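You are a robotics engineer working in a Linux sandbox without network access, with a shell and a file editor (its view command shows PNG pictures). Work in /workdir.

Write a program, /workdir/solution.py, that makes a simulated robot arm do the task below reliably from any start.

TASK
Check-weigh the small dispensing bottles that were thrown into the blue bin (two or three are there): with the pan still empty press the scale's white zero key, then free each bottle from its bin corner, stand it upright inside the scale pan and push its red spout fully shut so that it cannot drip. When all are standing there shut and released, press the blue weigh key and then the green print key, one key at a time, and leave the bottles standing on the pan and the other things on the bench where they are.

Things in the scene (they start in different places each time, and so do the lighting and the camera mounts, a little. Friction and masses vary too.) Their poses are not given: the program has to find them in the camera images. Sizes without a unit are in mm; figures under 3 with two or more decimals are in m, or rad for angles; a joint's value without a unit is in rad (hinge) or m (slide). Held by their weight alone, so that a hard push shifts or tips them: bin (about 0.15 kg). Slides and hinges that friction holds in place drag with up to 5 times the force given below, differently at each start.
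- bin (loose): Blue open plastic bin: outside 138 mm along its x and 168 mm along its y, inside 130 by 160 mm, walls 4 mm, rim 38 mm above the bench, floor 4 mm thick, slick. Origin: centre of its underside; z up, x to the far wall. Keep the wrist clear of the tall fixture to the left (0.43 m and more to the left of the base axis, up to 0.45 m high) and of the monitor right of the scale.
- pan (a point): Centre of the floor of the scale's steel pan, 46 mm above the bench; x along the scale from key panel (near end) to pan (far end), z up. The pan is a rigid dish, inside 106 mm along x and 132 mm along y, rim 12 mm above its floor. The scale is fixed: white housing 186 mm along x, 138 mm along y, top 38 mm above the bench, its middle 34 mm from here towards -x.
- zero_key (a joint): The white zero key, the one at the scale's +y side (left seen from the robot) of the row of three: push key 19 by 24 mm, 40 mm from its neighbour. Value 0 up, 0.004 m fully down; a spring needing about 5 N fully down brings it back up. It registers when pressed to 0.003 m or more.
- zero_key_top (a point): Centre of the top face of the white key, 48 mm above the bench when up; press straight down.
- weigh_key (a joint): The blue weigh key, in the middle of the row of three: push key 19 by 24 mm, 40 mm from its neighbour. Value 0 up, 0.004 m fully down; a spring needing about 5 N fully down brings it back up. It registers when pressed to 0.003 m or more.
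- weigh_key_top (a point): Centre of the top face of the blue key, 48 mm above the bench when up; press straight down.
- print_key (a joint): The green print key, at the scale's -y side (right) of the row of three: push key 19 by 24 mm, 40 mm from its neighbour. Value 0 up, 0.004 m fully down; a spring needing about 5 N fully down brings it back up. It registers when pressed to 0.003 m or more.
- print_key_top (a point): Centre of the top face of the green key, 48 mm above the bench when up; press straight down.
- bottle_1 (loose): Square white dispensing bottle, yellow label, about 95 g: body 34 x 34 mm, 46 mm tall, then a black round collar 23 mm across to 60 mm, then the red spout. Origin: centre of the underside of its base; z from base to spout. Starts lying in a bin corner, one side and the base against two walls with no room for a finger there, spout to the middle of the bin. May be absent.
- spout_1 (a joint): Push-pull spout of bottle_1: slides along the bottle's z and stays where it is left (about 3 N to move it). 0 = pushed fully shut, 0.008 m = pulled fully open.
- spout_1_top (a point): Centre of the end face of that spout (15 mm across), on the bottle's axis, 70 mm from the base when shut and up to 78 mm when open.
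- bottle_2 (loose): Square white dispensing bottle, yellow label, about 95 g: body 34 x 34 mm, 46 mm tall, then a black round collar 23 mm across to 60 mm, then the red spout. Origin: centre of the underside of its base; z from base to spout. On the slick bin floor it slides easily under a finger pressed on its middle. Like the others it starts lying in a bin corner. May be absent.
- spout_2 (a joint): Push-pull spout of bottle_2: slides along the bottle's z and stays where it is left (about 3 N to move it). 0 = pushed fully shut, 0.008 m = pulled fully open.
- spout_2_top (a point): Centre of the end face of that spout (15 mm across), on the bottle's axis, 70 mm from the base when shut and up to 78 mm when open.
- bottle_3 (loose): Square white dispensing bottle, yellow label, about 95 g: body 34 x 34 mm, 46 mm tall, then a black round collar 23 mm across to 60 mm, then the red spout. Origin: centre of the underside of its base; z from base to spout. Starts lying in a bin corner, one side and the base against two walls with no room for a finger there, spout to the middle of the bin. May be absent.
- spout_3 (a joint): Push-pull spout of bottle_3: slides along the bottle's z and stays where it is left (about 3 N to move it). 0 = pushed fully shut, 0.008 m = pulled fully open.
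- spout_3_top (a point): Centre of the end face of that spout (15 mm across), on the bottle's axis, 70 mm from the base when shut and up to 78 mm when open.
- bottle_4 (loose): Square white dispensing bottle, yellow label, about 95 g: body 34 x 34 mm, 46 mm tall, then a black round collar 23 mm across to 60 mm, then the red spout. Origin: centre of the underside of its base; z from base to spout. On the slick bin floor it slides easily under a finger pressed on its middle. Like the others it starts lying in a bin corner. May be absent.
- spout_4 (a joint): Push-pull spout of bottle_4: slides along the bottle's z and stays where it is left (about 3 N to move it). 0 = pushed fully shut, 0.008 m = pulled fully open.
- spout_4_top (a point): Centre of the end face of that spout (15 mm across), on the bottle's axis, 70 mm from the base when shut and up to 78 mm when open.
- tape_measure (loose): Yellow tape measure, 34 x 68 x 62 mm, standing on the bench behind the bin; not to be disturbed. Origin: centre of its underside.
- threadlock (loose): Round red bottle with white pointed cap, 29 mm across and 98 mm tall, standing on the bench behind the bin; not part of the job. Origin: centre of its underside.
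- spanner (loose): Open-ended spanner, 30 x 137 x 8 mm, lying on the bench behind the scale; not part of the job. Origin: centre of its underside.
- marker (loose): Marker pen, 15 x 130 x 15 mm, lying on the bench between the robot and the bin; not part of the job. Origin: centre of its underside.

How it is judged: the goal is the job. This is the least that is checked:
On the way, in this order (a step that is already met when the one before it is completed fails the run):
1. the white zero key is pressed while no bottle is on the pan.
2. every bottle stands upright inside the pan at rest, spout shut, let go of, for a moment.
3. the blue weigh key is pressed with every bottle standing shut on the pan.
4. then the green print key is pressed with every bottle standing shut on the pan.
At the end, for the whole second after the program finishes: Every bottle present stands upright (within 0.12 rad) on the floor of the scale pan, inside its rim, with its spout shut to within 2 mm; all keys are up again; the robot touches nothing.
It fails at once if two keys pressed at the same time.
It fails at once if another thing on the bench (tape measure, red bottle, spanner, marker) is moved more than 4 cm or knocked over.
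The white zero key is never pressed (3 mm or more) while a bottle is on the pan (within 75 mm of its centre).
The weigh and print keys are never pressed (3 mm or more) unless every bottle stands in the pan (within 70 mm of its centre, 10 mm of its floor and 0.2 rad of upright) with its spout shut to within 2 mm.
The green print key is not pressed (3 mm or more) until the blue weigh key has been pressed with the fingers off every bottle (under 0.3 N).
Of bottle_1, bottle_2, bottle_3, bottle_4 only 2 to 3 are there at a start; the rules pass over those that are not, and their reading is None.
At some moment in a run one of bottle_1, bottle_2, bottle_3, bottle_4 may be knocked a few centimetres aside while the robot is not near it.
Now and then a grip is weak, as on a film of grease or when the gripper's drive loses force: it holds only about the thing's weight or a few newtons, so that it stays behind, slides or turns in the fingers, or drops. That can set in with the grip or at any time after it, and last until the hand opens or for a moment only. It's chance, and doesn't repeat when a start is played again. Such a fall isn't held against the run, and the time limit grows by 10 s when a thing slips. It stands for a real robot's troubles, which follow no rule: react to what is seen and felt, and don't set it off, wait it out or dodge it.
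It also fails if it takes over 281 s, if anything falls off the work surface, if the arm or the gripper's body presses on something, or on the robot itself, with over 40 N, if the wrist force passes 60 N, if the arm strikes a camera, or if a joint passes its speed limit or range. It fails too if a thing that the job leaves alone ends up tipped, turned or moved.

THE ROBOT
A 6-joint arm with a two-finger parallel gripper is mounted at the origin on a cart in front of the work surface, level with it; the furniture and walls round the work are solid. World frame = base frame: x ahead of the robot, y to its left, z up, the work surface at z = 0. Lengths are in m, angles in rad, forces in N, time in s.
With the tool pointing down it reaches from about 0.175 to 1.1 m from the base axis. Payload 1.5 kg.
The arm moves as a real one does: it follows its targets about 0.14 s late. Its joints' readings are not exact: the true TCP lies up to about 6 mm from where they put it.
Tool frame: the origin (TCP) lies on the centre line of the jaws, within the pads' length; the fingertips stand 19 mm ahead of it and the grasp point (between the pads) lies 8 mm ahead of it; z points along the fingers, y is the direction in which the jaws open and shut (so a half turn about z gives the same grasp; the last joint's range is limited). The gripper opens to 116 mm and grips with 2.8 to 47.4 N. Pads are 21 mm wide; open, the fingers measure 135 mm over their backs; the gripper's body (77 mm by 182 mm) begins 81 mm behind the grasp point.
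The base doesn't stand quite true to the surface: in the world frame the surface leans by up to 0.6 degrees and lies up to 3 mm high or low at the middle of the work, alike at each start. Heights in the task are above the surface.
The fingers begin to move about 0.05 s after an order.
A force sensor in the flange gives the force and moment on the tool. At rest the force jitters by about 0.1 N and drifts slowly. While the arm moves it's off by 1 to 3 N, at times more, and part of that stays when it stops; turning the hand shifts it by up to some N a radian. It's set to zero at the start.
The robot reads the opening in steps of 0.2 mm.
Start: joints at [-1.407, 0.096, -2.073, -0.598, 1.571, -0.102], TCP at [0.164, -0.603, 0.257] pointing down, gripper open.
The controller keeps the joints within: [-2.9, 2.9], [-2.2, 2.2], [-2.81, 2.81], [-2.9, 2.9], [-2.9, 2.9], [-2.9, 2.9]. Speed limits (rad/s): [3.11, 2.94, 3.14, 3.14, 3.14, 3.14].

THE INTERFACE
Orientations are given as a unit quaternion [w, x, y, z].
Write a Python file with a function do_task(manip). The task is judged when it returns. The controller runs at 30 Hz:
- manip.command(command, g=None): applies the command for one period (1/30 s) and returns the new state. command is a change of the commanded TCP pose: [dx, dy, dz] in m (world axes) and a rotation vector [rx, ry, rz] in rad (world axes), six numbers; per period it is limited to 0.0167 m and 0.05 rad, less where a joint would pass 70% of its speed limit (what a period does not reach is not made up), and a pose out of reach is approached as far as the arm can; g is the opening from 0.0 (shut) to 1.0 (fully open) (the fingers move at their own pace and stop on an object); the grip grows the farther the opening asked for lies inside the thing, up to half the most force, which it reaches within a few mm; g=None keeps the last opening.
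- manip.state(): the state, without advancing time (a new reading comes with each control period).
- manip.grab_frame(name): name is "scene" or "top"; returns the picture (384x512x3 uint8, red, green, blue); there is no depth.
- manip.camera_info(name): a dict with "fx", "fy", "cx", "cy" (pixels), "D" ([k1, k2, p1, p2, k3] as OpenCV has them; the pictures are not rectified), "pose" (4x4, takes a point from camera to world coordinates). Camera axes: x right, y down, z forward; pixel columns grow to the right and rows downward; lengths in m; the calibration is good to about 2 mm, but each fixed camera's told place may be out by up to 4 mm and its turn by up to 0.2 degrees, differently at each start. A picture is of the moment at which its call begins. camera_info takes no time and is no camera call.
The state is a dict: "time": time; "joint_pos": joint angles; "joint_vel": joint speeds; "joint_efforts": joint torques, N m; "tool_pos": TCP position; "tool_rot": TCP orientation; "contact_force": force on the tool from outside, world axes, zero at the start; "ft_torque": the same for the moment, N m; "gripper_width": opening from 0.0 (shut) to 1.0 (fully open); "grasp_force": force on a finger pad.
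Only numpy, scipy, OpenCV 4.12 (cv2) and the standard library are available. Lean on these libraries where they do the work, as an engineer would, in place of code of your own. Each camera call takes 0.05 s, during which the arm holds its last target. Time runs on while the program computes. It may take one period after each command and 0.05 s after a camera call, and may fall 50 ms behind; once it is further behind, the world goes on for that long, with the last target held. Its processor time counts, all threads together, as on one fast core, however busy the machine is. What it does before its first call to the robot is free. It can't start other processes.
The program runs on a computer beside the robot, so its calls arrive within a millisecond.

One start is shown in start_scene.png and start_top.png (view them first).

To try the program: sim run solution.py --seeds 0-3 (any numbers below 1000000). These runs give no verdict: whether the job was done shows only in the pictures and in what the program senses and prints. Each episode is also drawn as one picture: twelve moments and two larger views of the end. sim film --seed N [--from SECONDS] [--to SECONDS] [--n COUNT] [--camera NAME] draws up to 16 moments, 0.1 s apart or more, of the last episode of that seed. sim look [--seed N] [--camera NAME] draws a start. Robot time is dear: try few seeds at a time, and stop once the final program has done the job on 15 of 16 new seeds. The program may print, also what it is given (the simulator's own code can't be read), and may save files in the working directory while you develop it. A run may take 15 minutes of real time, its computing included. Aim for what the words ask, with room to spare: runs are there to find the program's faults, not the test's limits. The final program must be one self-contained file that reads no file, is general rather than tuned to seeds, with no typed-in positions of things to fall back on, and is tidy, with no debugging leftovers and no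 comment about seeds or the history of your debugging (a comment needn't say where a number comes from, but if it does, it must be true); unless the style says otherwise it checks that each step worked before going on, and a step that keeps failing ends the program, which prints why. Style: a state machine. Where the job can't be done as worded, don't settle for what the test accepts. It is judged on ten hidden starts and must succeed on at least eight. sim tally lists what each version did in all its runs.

View /workdir/start_scene.png

View /workdir/start_top.png

```bash
cd /workdir; ls -la; sim --help; sim run --help; sim film --help; sim look --help; nproc; python3 -c "import cv2,scipy,numpy;print(cv2.__version__,scipy.__version__,numpy.__version__)"
```

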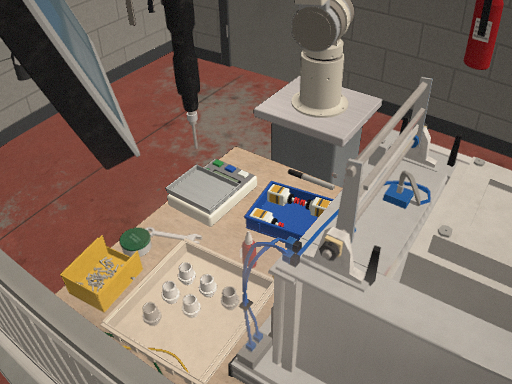

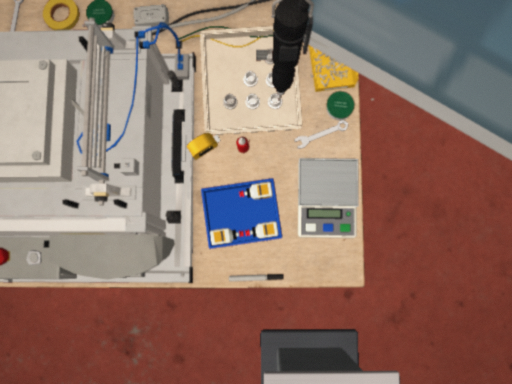

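```text
total 620
drwxr-xr-x  3 agent agent   4096 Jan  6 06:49 .
drwxr-xr-x 23 root  root    4096 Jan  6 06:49 ..
drwxr-xr-x  2 agent agent   4096 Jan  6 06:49 pics
-rw-r--r--  1 agent agent 351778 Jan  1  1970 start_scene.png
-rw-r--r--  1 agent agent 268796 Jan  1  1970 start_top.png
usage: sim [-h] {run,look,film,tally} ...

positional arguments:
  {run,look,film,tally}

options:
  -h, --help            show this help message and exit
usage: sim run [-h] [--seeds SEEDS] [--film] program

positional arguments:
  program

options:
  -h, --help     show this help message and exit
  --seeds SEEDS
  --film
usage: sim film [-h] [--seed SEED] [--from START] [--to STOP] [--n N]
                [--camera CAMERA]

options:
  -h, --help       show this help message and exit
  --seed SEED
  --from START
  --to STOP
  --n N
  --camera CAMERA
usage: sim look [-h] [--seed SEED] [--camera CAMERA]

options:
  -h, --help       show this help message and exit
  --seed SEED
  --camera CAMERA
4
4.12.0 1.16.1 2.3.5
```

```bash
cd /workdir; mkdir -p d; cat > probe.py <<'E'
import numpy as np, cv2, pickle, os, time
def do_task(m):
    out={}
    for c in ("scene","top"):
        out[c]=[m.grab_frame(c) for _ in range(4)]; out[c+"_info"]=m.camera_info(c)
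    out['state']=m.state()
    n=len([f for f in os.listdir('/workdir/d') if f.startswith('start')])
    pickle.dump(out,open('/workdir/d/start%d.pkl'%n,'wb'))
    np.set_printoptions(precision=4,suppress=True)
    print(n,out['scene_info'],out['top_info'],out['state'])
E
time sim run probe.py --seeds 0-1; ls d pics; sim tally
```

```text
seed 0: ran (1.7 s)
  peaks (forces smoothed over 0.04 s; joint_speed as a share of its limit): {'wrist_N': 0.02, 'joint_speed': 0.0}
  printed:
    1 {'fx': 473.2413476177957, 'fy': 473.2413476177957, 'cx': 262.67367493195377, 'cy': 195.54106013503056, 'D': array([-0.2032,  0.    ,  0.    ,  0.    ,  0.    ]), 'pose': array([[-0.5396,  0.5539, -0.634 ,  1.2123],
           [ 0.8418,  0.34  , -0.4193,  0.5799],
           [-0.0167, -0.76  , -0.6497,  0.7586],
           [ 0.    ,  0.    ,  0.    ,  1.    ]])} {'fx': 566.4281018400502, 'fy': 566.4281018400502, 'cx': 263.447288189429, 'cy': 192.28063201201903, 'D': array([-0.0792,  0.    ,  0.    ,  0.    ,  0.    ]), 'pose': array([[ 0.0041, -0.99  ,  0.1408,  0.3751],
           [-1.    , -0.004 ,  0.0006,  0.1553],
           [-0.0001, -0.1408, -0.99  ,  1.3612],
           [ 0.    ,  0.    ,  0.    ,  1.    ]])} {'time': 0.4, 'joint_pos': array([-1.4075,  0.096 , -2.0738, -0.5975,  1.5708, -0.1025]), 'joint_vel': array([-0.0003,  0.0007,  0.0005, -0.0003, -0.0004,  0.0016]), 'joint_efforts': array([ -0.1173, -20.6106,  16.3027,  -2.3598,  -0.0103,  -0.007 ]), 'tool_pos': array([ 0.1641, -0.6026,  0.2567]), 'tool_rot': array([-0.0005,  0.7946, -0.6072, -0.0006]), 'contact_force': array([0.0867, 0.118 , 0.0736]), 'ft_torque': array([-0.0061,  0.0061, -0.0027]), 'grasp_force': 0.0, 'gripper_width': 0.9992932253059819}
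seed 1: ran (1.7 s)
  peaks (forces smoothed over 0.04 s; joint_speed as a share of its limit): {'wrist_N': 0.02, 'joint_speed': 0.0}
  printed:
    0 {'fx': 473.2413476177957, 'fy': 473.2413476177957, 'cx': 262.67367493195377, 'cy': 195.54106013503056, 'D': array([-0.2032,  0.    ,  0.    ,  0.    ,  0.    ]), 'pose': array([[-0.5614,  0.5548, -0.614 ,  1.2276],
           [ 0.8276,  0.3757, -0.4172,  0.5977],
           [-0.0008, -0.7423, -0.6701,  0.7633],
           [ 0.    ,  0.    ,  0.    ,  1.    ]])} {'fx': 566.4281018400502, 'fy': 566.4281018400502, 'cx': 263.447288189429, 'cy': 192.28063201201903, 'D': array([-0.0792,  0.    ,  0.    ,  0.    ,  0.    ]), 'pose': array([[-0.0193, -0.993 ,  0.1162,  0.3774],
           [-0.9998,  0.0188, -0.0057,  0.1439],
           [ 0.0034, -0.1163, -0.9932,  1.3583],
           [ 0.    ,  0.    ,  0.    ,  1.    ]])} {'time': 0.4, 'joint_pos': array([-1.4075,  0.096 , -2.0738, -0.5975,  1.5708, -0.1025]), 'joint_vel': array([ 0.0009,  0.0012,  0.0006, -0.0006,  0.0006,  0.0002]), 'joint_efforts': array([ -0.1248, -20.6078,  16.3061,  -2.3651,  -0.0026,  -0.0014]), 'tool_pos': array([ 0.1641, -0.6026,  0.2567]), 'tool_rot': array([-0.0005,  0.7946, -0.6072, -0.0006]), 'contact_force': array([ 0.2251,  0.0125, -0.0664]), 'ft_torque': array([ 0.0024, -0.0021,  0.0014]), 'grasp_force': 0.0, 'gripper_width': 0.9992932253059819}
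2 run
d:
start0.pkl
start1.pkl

pics:
version 1, probe.py: 2 runs, on seeds 0-1; peak wrist force 0 N, highest fall 0 mm, largest shift of a thing to be left alone 1 mm
The program as it stands hasn't run.

real	0m10.679s
user	0m0.030s
sys	0m0.000s
```

```bash
cd /workdir; sim look --seed 0; sim look --seed 2 --camera top; ls pics; cat > v.py <<'E'
import pickle,cv2,numpy as np
ims=[]
for i in (1,0):
    d=pickle.load(open(f'd/start{i}.pkl','rb'))
    t=np.mean(d['top'],0).astype('uint8'); s=np.mean(d['scene'],0).astype('uint8')
    print(np.std(np.array(d['top'],float),0).mean())
    a=cv2.resize(t[130:290,180:380],None,fx=4.5,fy=4.5,interpolation=cv2.INTER_CUBIC)
    b=cv2.resize(s[130:290,150:350],None,fx=4.5,fy=4.5,interpolation=cv2.INTER_CUBIC)
    ims.append(np.hstack([a,b]))
cv2.imwrite('v.png',np.vstack(ims)[...,::-1])
E
python3 v.py
```

View /workdir/v.png

```text
picture: /workdir/pics/look_1.png
picture: /workdir/pics/look_2.png
look_1.png
look_2.png
0.9757781562417769
0.9937640505235896
```

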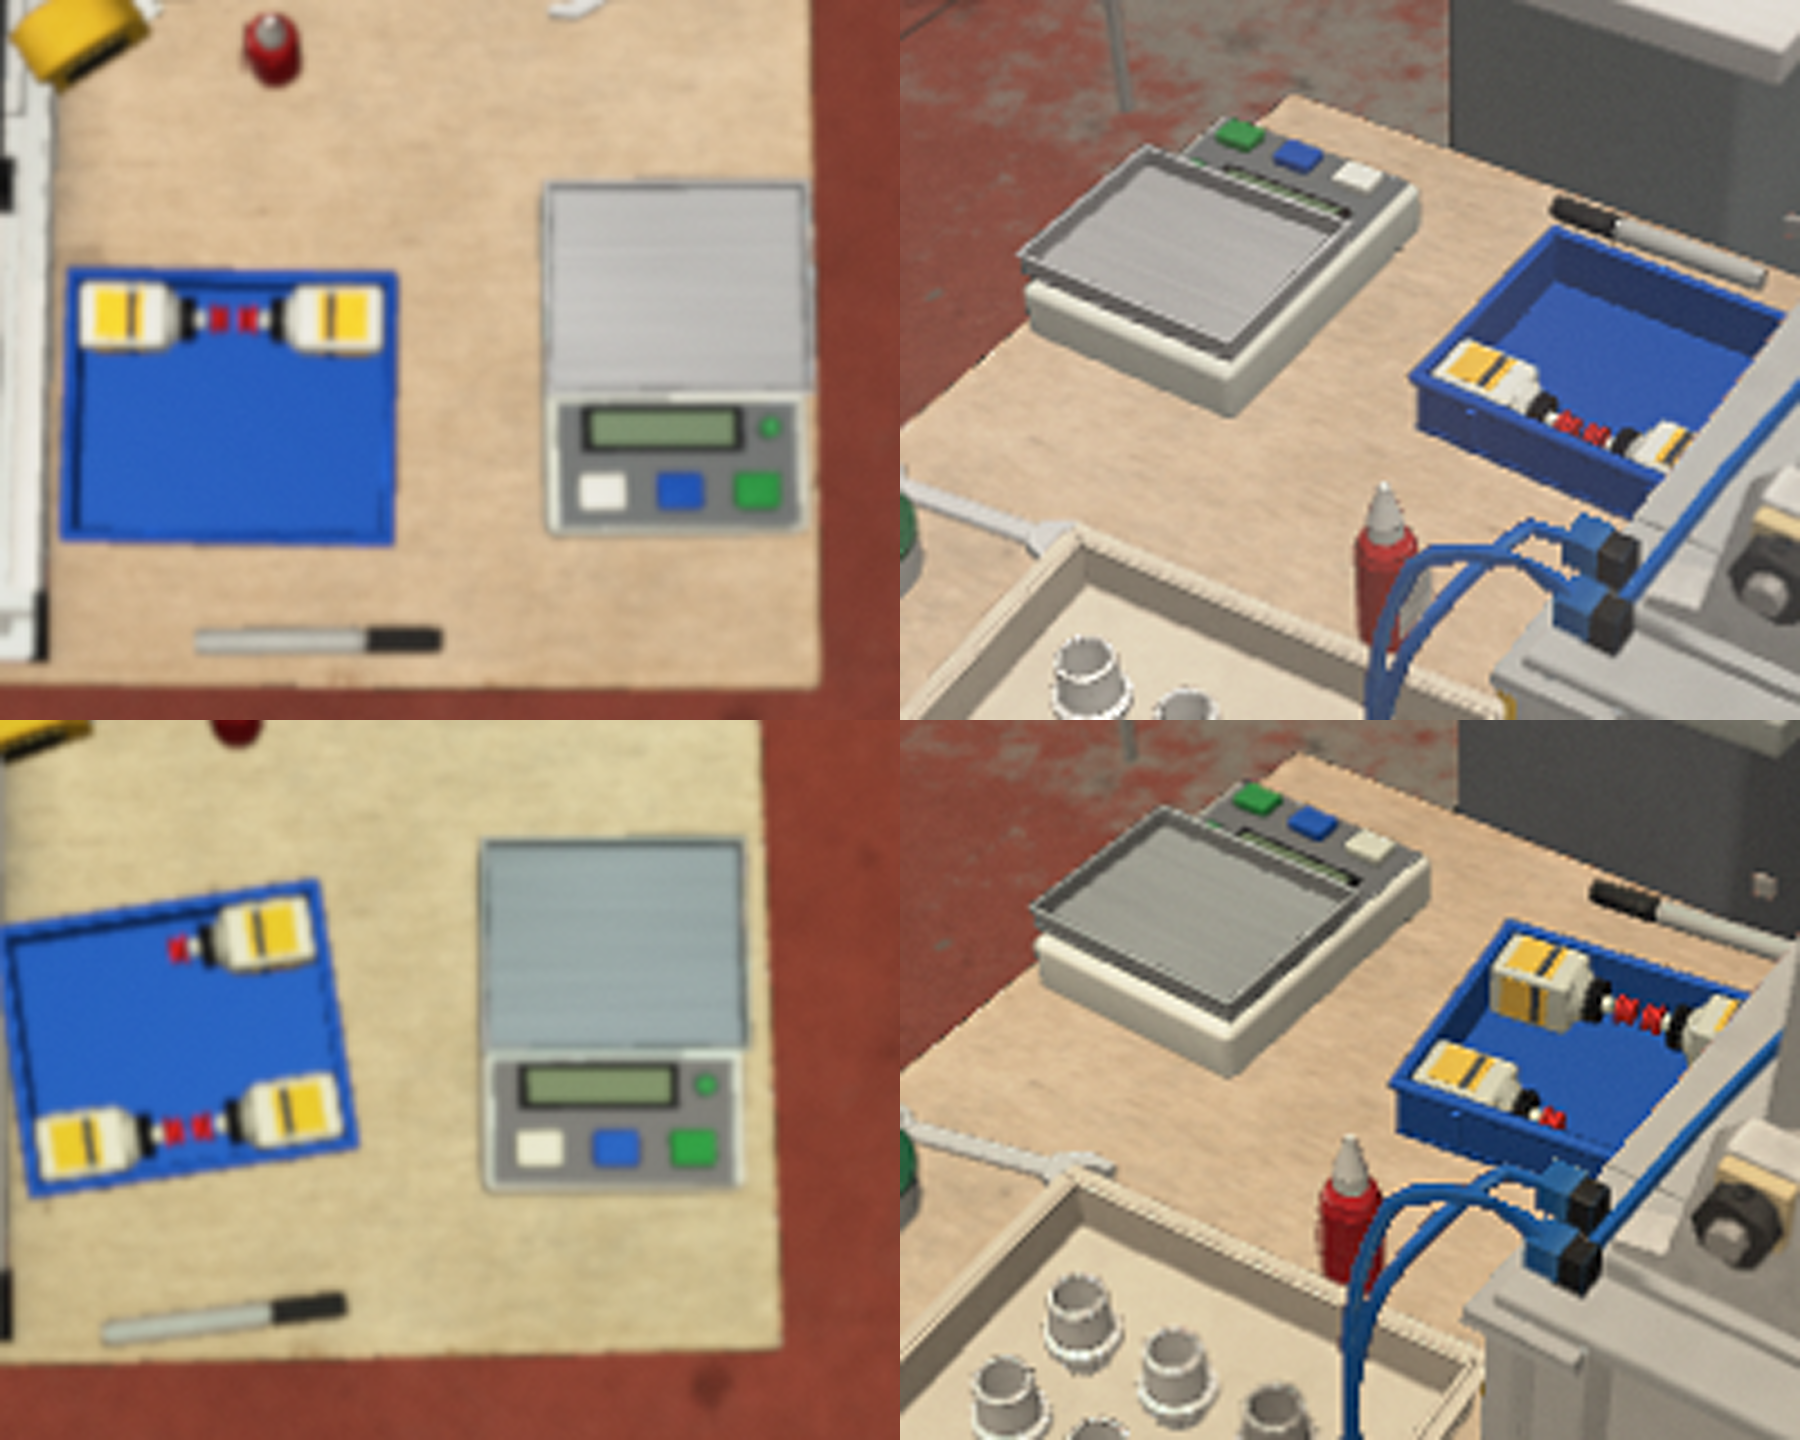

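View /workdir/pics/look_1.png

```bash
cd /workdir; rm d/*; sed -i "s#^    n=len.*#    n=int(abs(out['top_info']['pose'][0,3])*1e7)%100000#; s#    print(n,.*#    print(n)#" probe.py; sim run probe.py --seeds 0-9 | grep -v peaks | tr '\n' ' '
cat > v.py <<'E'
import pickle,cv2,numpy as np,glob
def proj(info,P):
    T=np.linalg.inv(info['pose']); p=P@T[:3,:3].T+T[:3,3]; x=p[...,:2]/p[...,2:]; r=(x**2).sum(-1,keepdims=True)
    x=x*(1+info['D'][0]*r); return x*[info['fx'],info['fy']]+[info['cx'],info['cy']]
def ortho(img,info,z,x0=.35,x1=.85,y0=-.15,y1=.5,s=.001):
    X,Y=np.meshgrid(np.arange(x1,x0,-s),np.arange(y1,y0,-s),indexing='ij')
    uv=proj(info,np.dstack([X,Y,X*0+z])).astype('f4')
    return cv2.remap(img,uv[...,0],uv[...,1],cv2.INTER_CUBIC)
if __name__=='__main__':
  ims=[]
  for f in sorted(glob.glob('d/start*')):
    d=pickle.load(open(f,'rb'))
    t=np.mean(d['top'],0).astype('uint8')
    o=ortho(t,d['top_info'],.04)[:500,:650].copy(); cv2.putText(o,f,(5,20),0,.6,(255,0,0),2)
    for x in range(4,9): cv2.putText(o,'-%.1f'%(x/10),(600,int(850-x*100)+4),0,.4,(0,0,0))
    for y in range(-1,5): cv2.putText(o,'|%.1f'%(y/10),(int(500-y*100),490),0,.4,(0,0,0))
    ims.append(o)
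  ims+=[ims[0]*0]*2
  cv2.imwrite('v.png',np.vstack([np.hstack(ims[i:i+3]) for i in (0,3,6,9)])[...,::-1])
E
python3 v.py
```

View /workdir/v.png

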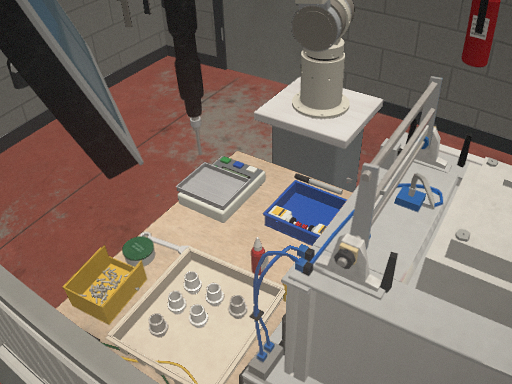

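```text
seed 0: ran (1.7 s)   printed:     51425 seed 1: ran (1.7 s)   printed:     74072 seed 2: ran (1.7 s)   printed:     17893 seed 3: ran (1.75 s, 0.05 s of it while the program computed)   printed:     72961 seed 4: ran (1.7 s)   printed:     88947 seed 5: ran (1.7 s)   printed:     14968 seed 6: ran (1.7 s)   printed:     2921 seed 7: ran (1.7 s)   printed:     86580 seed 8: ran (1.7 s)   printed:     18412 seed 9: ran (1.7 s)   printed:     70742 10 run
```

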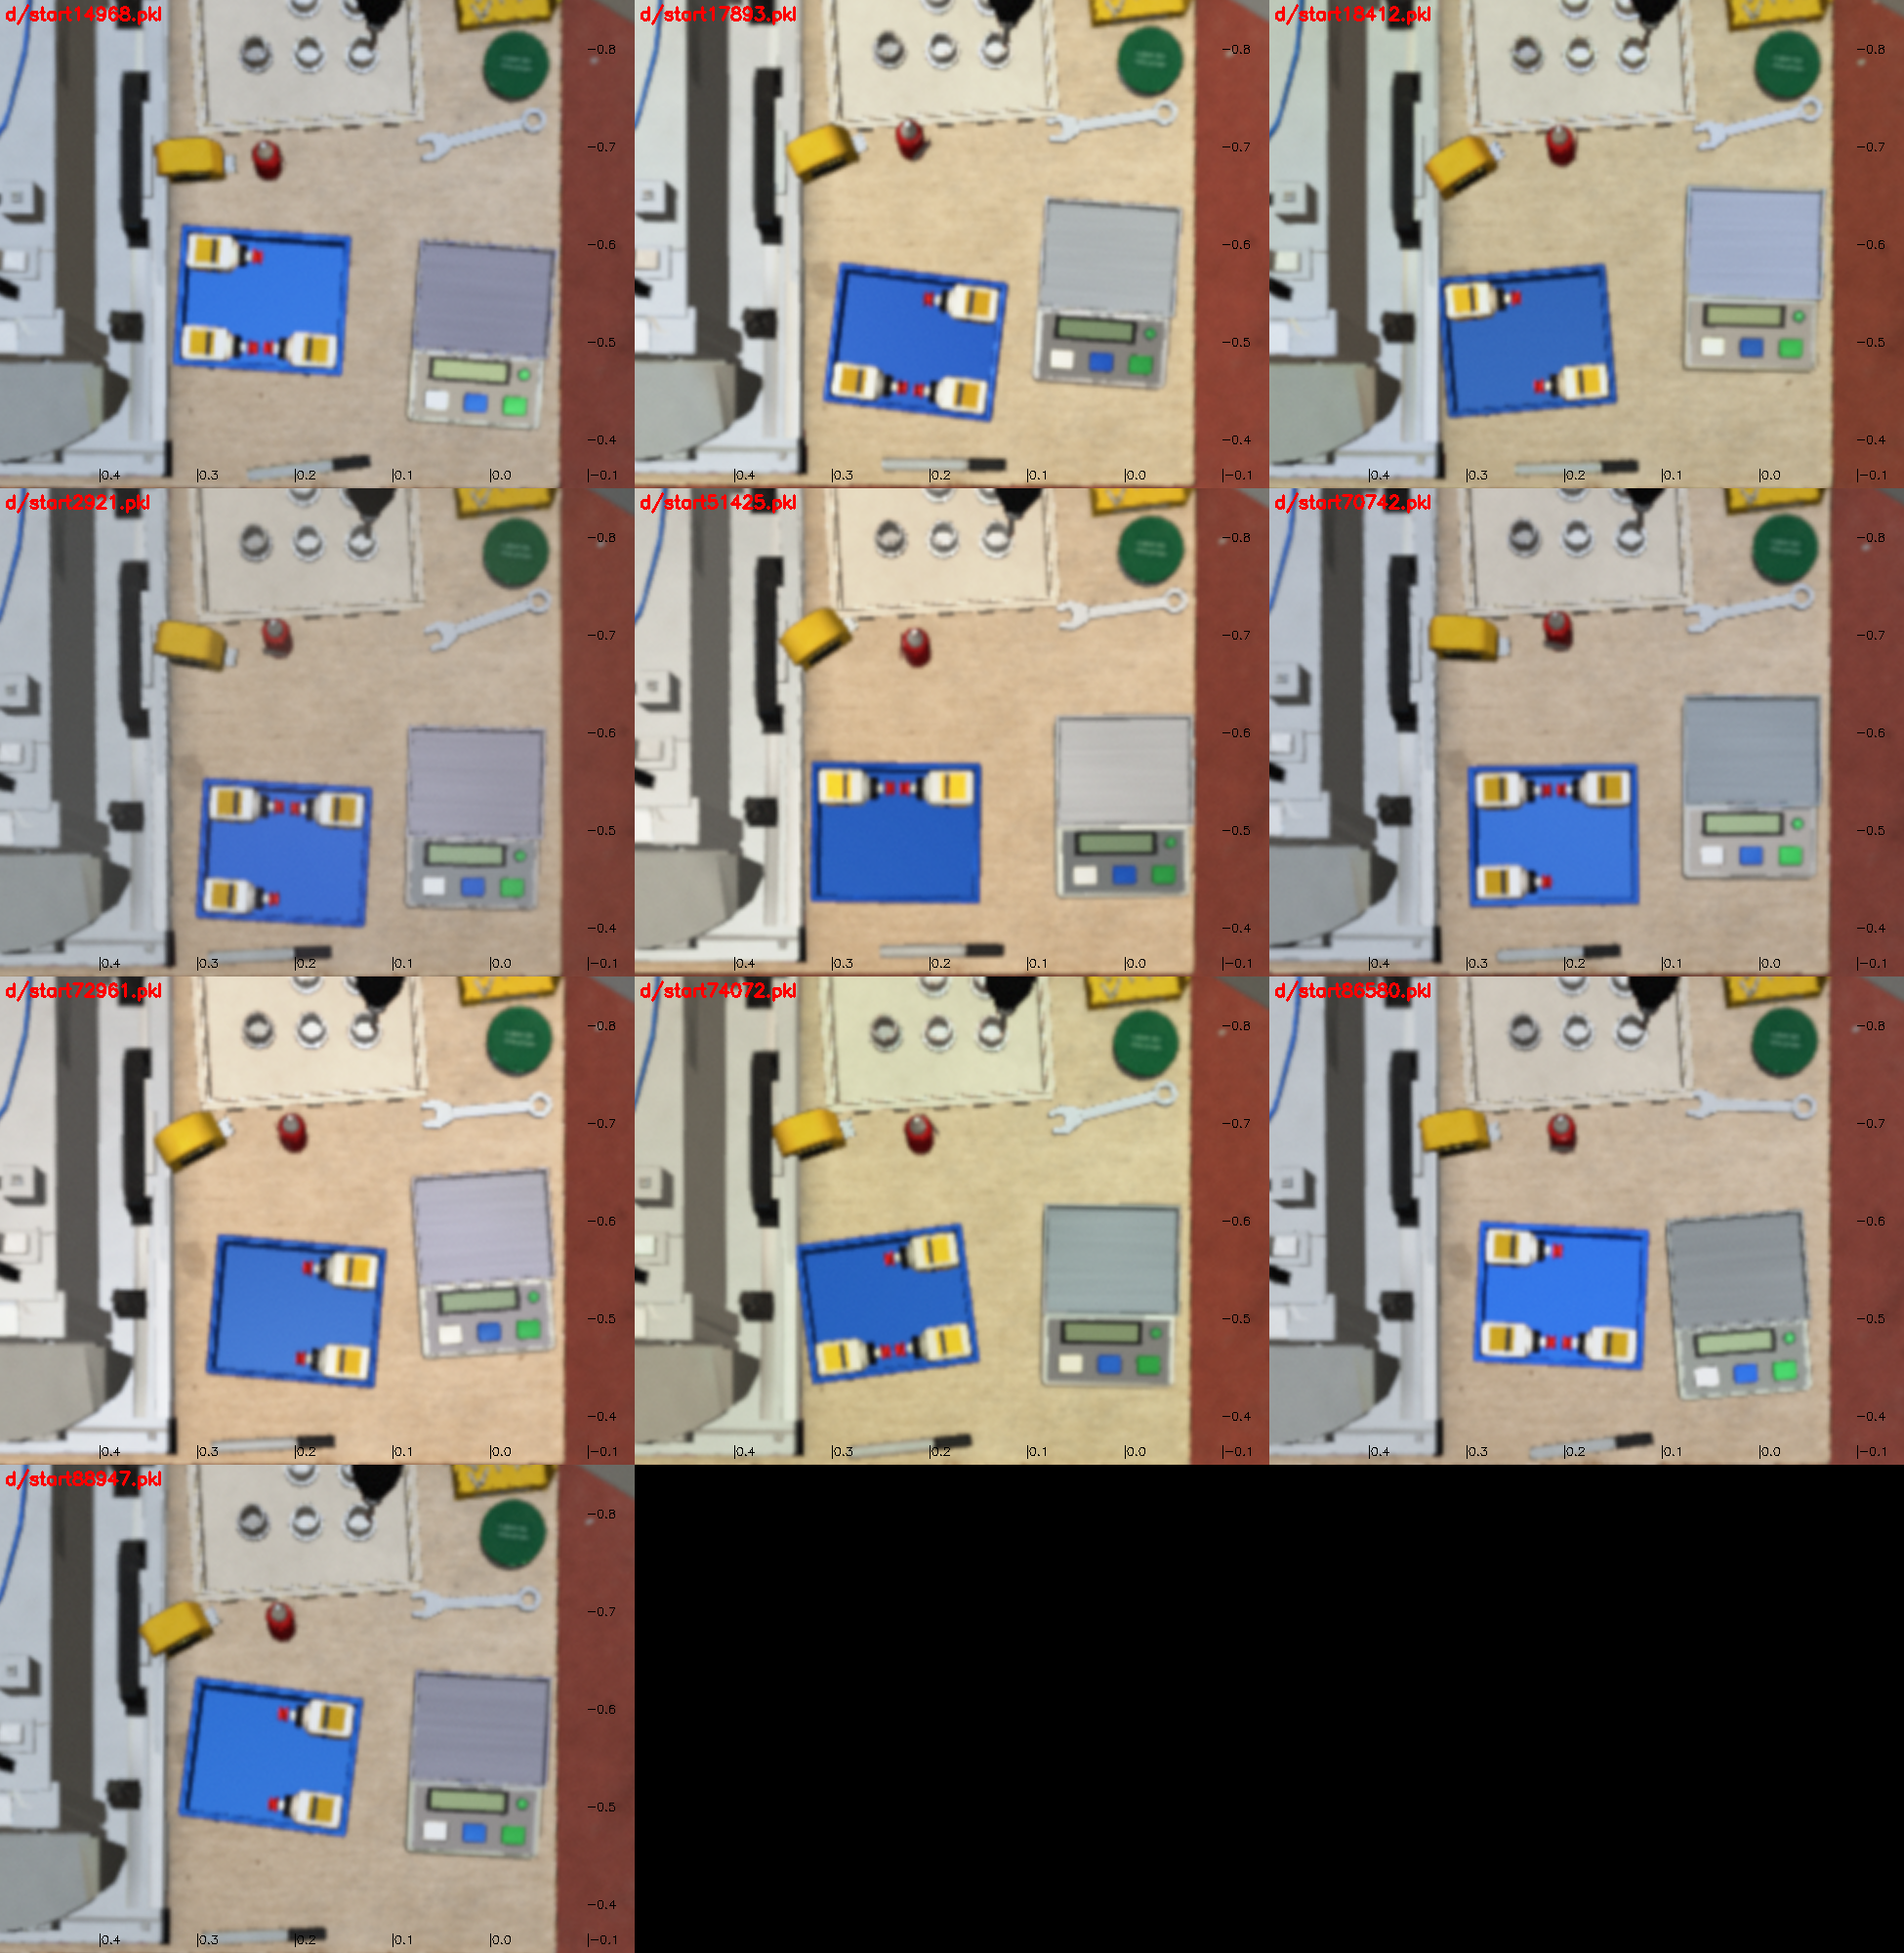

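```bash
cd /workdir; cat > probe2.py <<'E'
import numpy as np, cv2, pickle
from scipy.spatial.transform import Rotation as Ro
def do_task(m):
    log=[];shots=[]
    s=m.state(); P=[np.array(s['tool_pos']),Ro.from_quat(s['tool_rot'],scalar_first=True)]
    def go(p,R,g=None,v=.25,w=.8):
        p=np.array(p); dp=p-P[0]; dr=(R*P[1].inv()).as_rotvec()
        n=int(30*1.5*max(np.linalg.norm(dp)/v,np.linalg.norm(dr)/w))+1
        u=np.linspace(0,1,n+1); u=np.diff(3*u*u-2*u**3)
        for k in u: log.append(m.command(np.r_[dp*k,dr*k],g))
        P[:]=p,R
    def shot(g=None):
        for _ in range(25): log.append(m.command(np.zeros(6),g))
        s=m.state(); print(np.round(s['time'],1),np.round(s['tool_pos']-P[0],4),np.round(s['joint_pos'],2),np.round(s['contact_force'],1),s['gripper_width'])
        shots.append((s,m.grab_frame('top'),m.grab_frame('scene')))
    def rot(yaw,t): return Ro.from_euler('z',yaw)*Ro.from_euler('y',t)*Ro.from_euler('x',np.pi)
    shot()
    go([.38,-.25,.26],rot(-.6,0)); shot()
    go([.5,.1,.17],rot(0,0)); shot(0)
    go([.5,.1,.13],rot(0,-1.05)); shot(.5); shot(0)
    go([.5,.1,.13],rot(np.pi/2,.5)); shot(.5)
    go([.5,.15,.13],rot(0,0));go([.5,.2,.13],rot(-np.pi/2,.6)); shot(.5)
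    pickle.dump((log,shots,m.camera_info('top'),m.camera_info('scene')),open('/workdir/d/kin.pkl','wb'))
E
sim run probe2.py --seeds 0; python3 -c "
import pickle,cv2,numpy as np
l,s,a,b=pickle.load(open('d/kin.pkl','rb'))
r=[np.hstack(x[1:]) for x in s[1:]]
cv2.imwrite('v.png',np.vstack([np.hstack(r[i:i+2]) for i in (0,2,4)])[...,::-1])"
```

View /workdir/v.png

```text
seed 0: ran (24.84 s, 0.07 s of it while the program computed)
  peaks (forces smoothed over 0.04 s; joint_speed as a share of its limit): {'wrist_N': 0.59, 'joint_speed': 0.56}
  printed:
    0.8 [ 0. -0.  0.] [-1.41  0.1  -2.07 -0.6   1.57 -0.1 ] [ 0.  -0.1  0.1] 0.9992932253059819
    4.3 [-0.     -0.0005  0.0007] [-0.72 -0.3  -2.42 -0.55  1.57 -0.12] [-4.2 -0.8 -0.1] 0.9992932253059819
    7.5 [ 0.     -0.0004  0.0007] [ 0.07  0.01 -2.39 -0.84  1.57  0.07] [-6.5 -3.5 -0.1] 0.16507498707119464
    10.4 [0.0043 0.0012 0.004 ] [ 0.12  0.92 -2.51 -2.9   1.47  0.06] [-3.4 -3.7 -4.5] 0.49964661265299093
    11.4 [0.0043 0.0012 0.004 ] [ 0.12  0.92 -2.51 -2.9   1.47  0.06] [-3.6 -3.4 -4.3] 0.004421651439406999
    16.2 [0.0041 0.001  0.004 ] [ 0.27  0.18 -2.33 -0.79  1.09 -1.26] [ -3.8 -10.6   2.3] 0.49964661265299093
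    23.4 [0.0042 0.0011 0.004 ] [ 0.02  0.22 -2.43 -1.09  2.18  1.6 ] [ 1.7 -1.1  3.4] 0.49964661265299093
seed 0 drawn, picture: /workdir/pics/film_13_0.png
1 run
```

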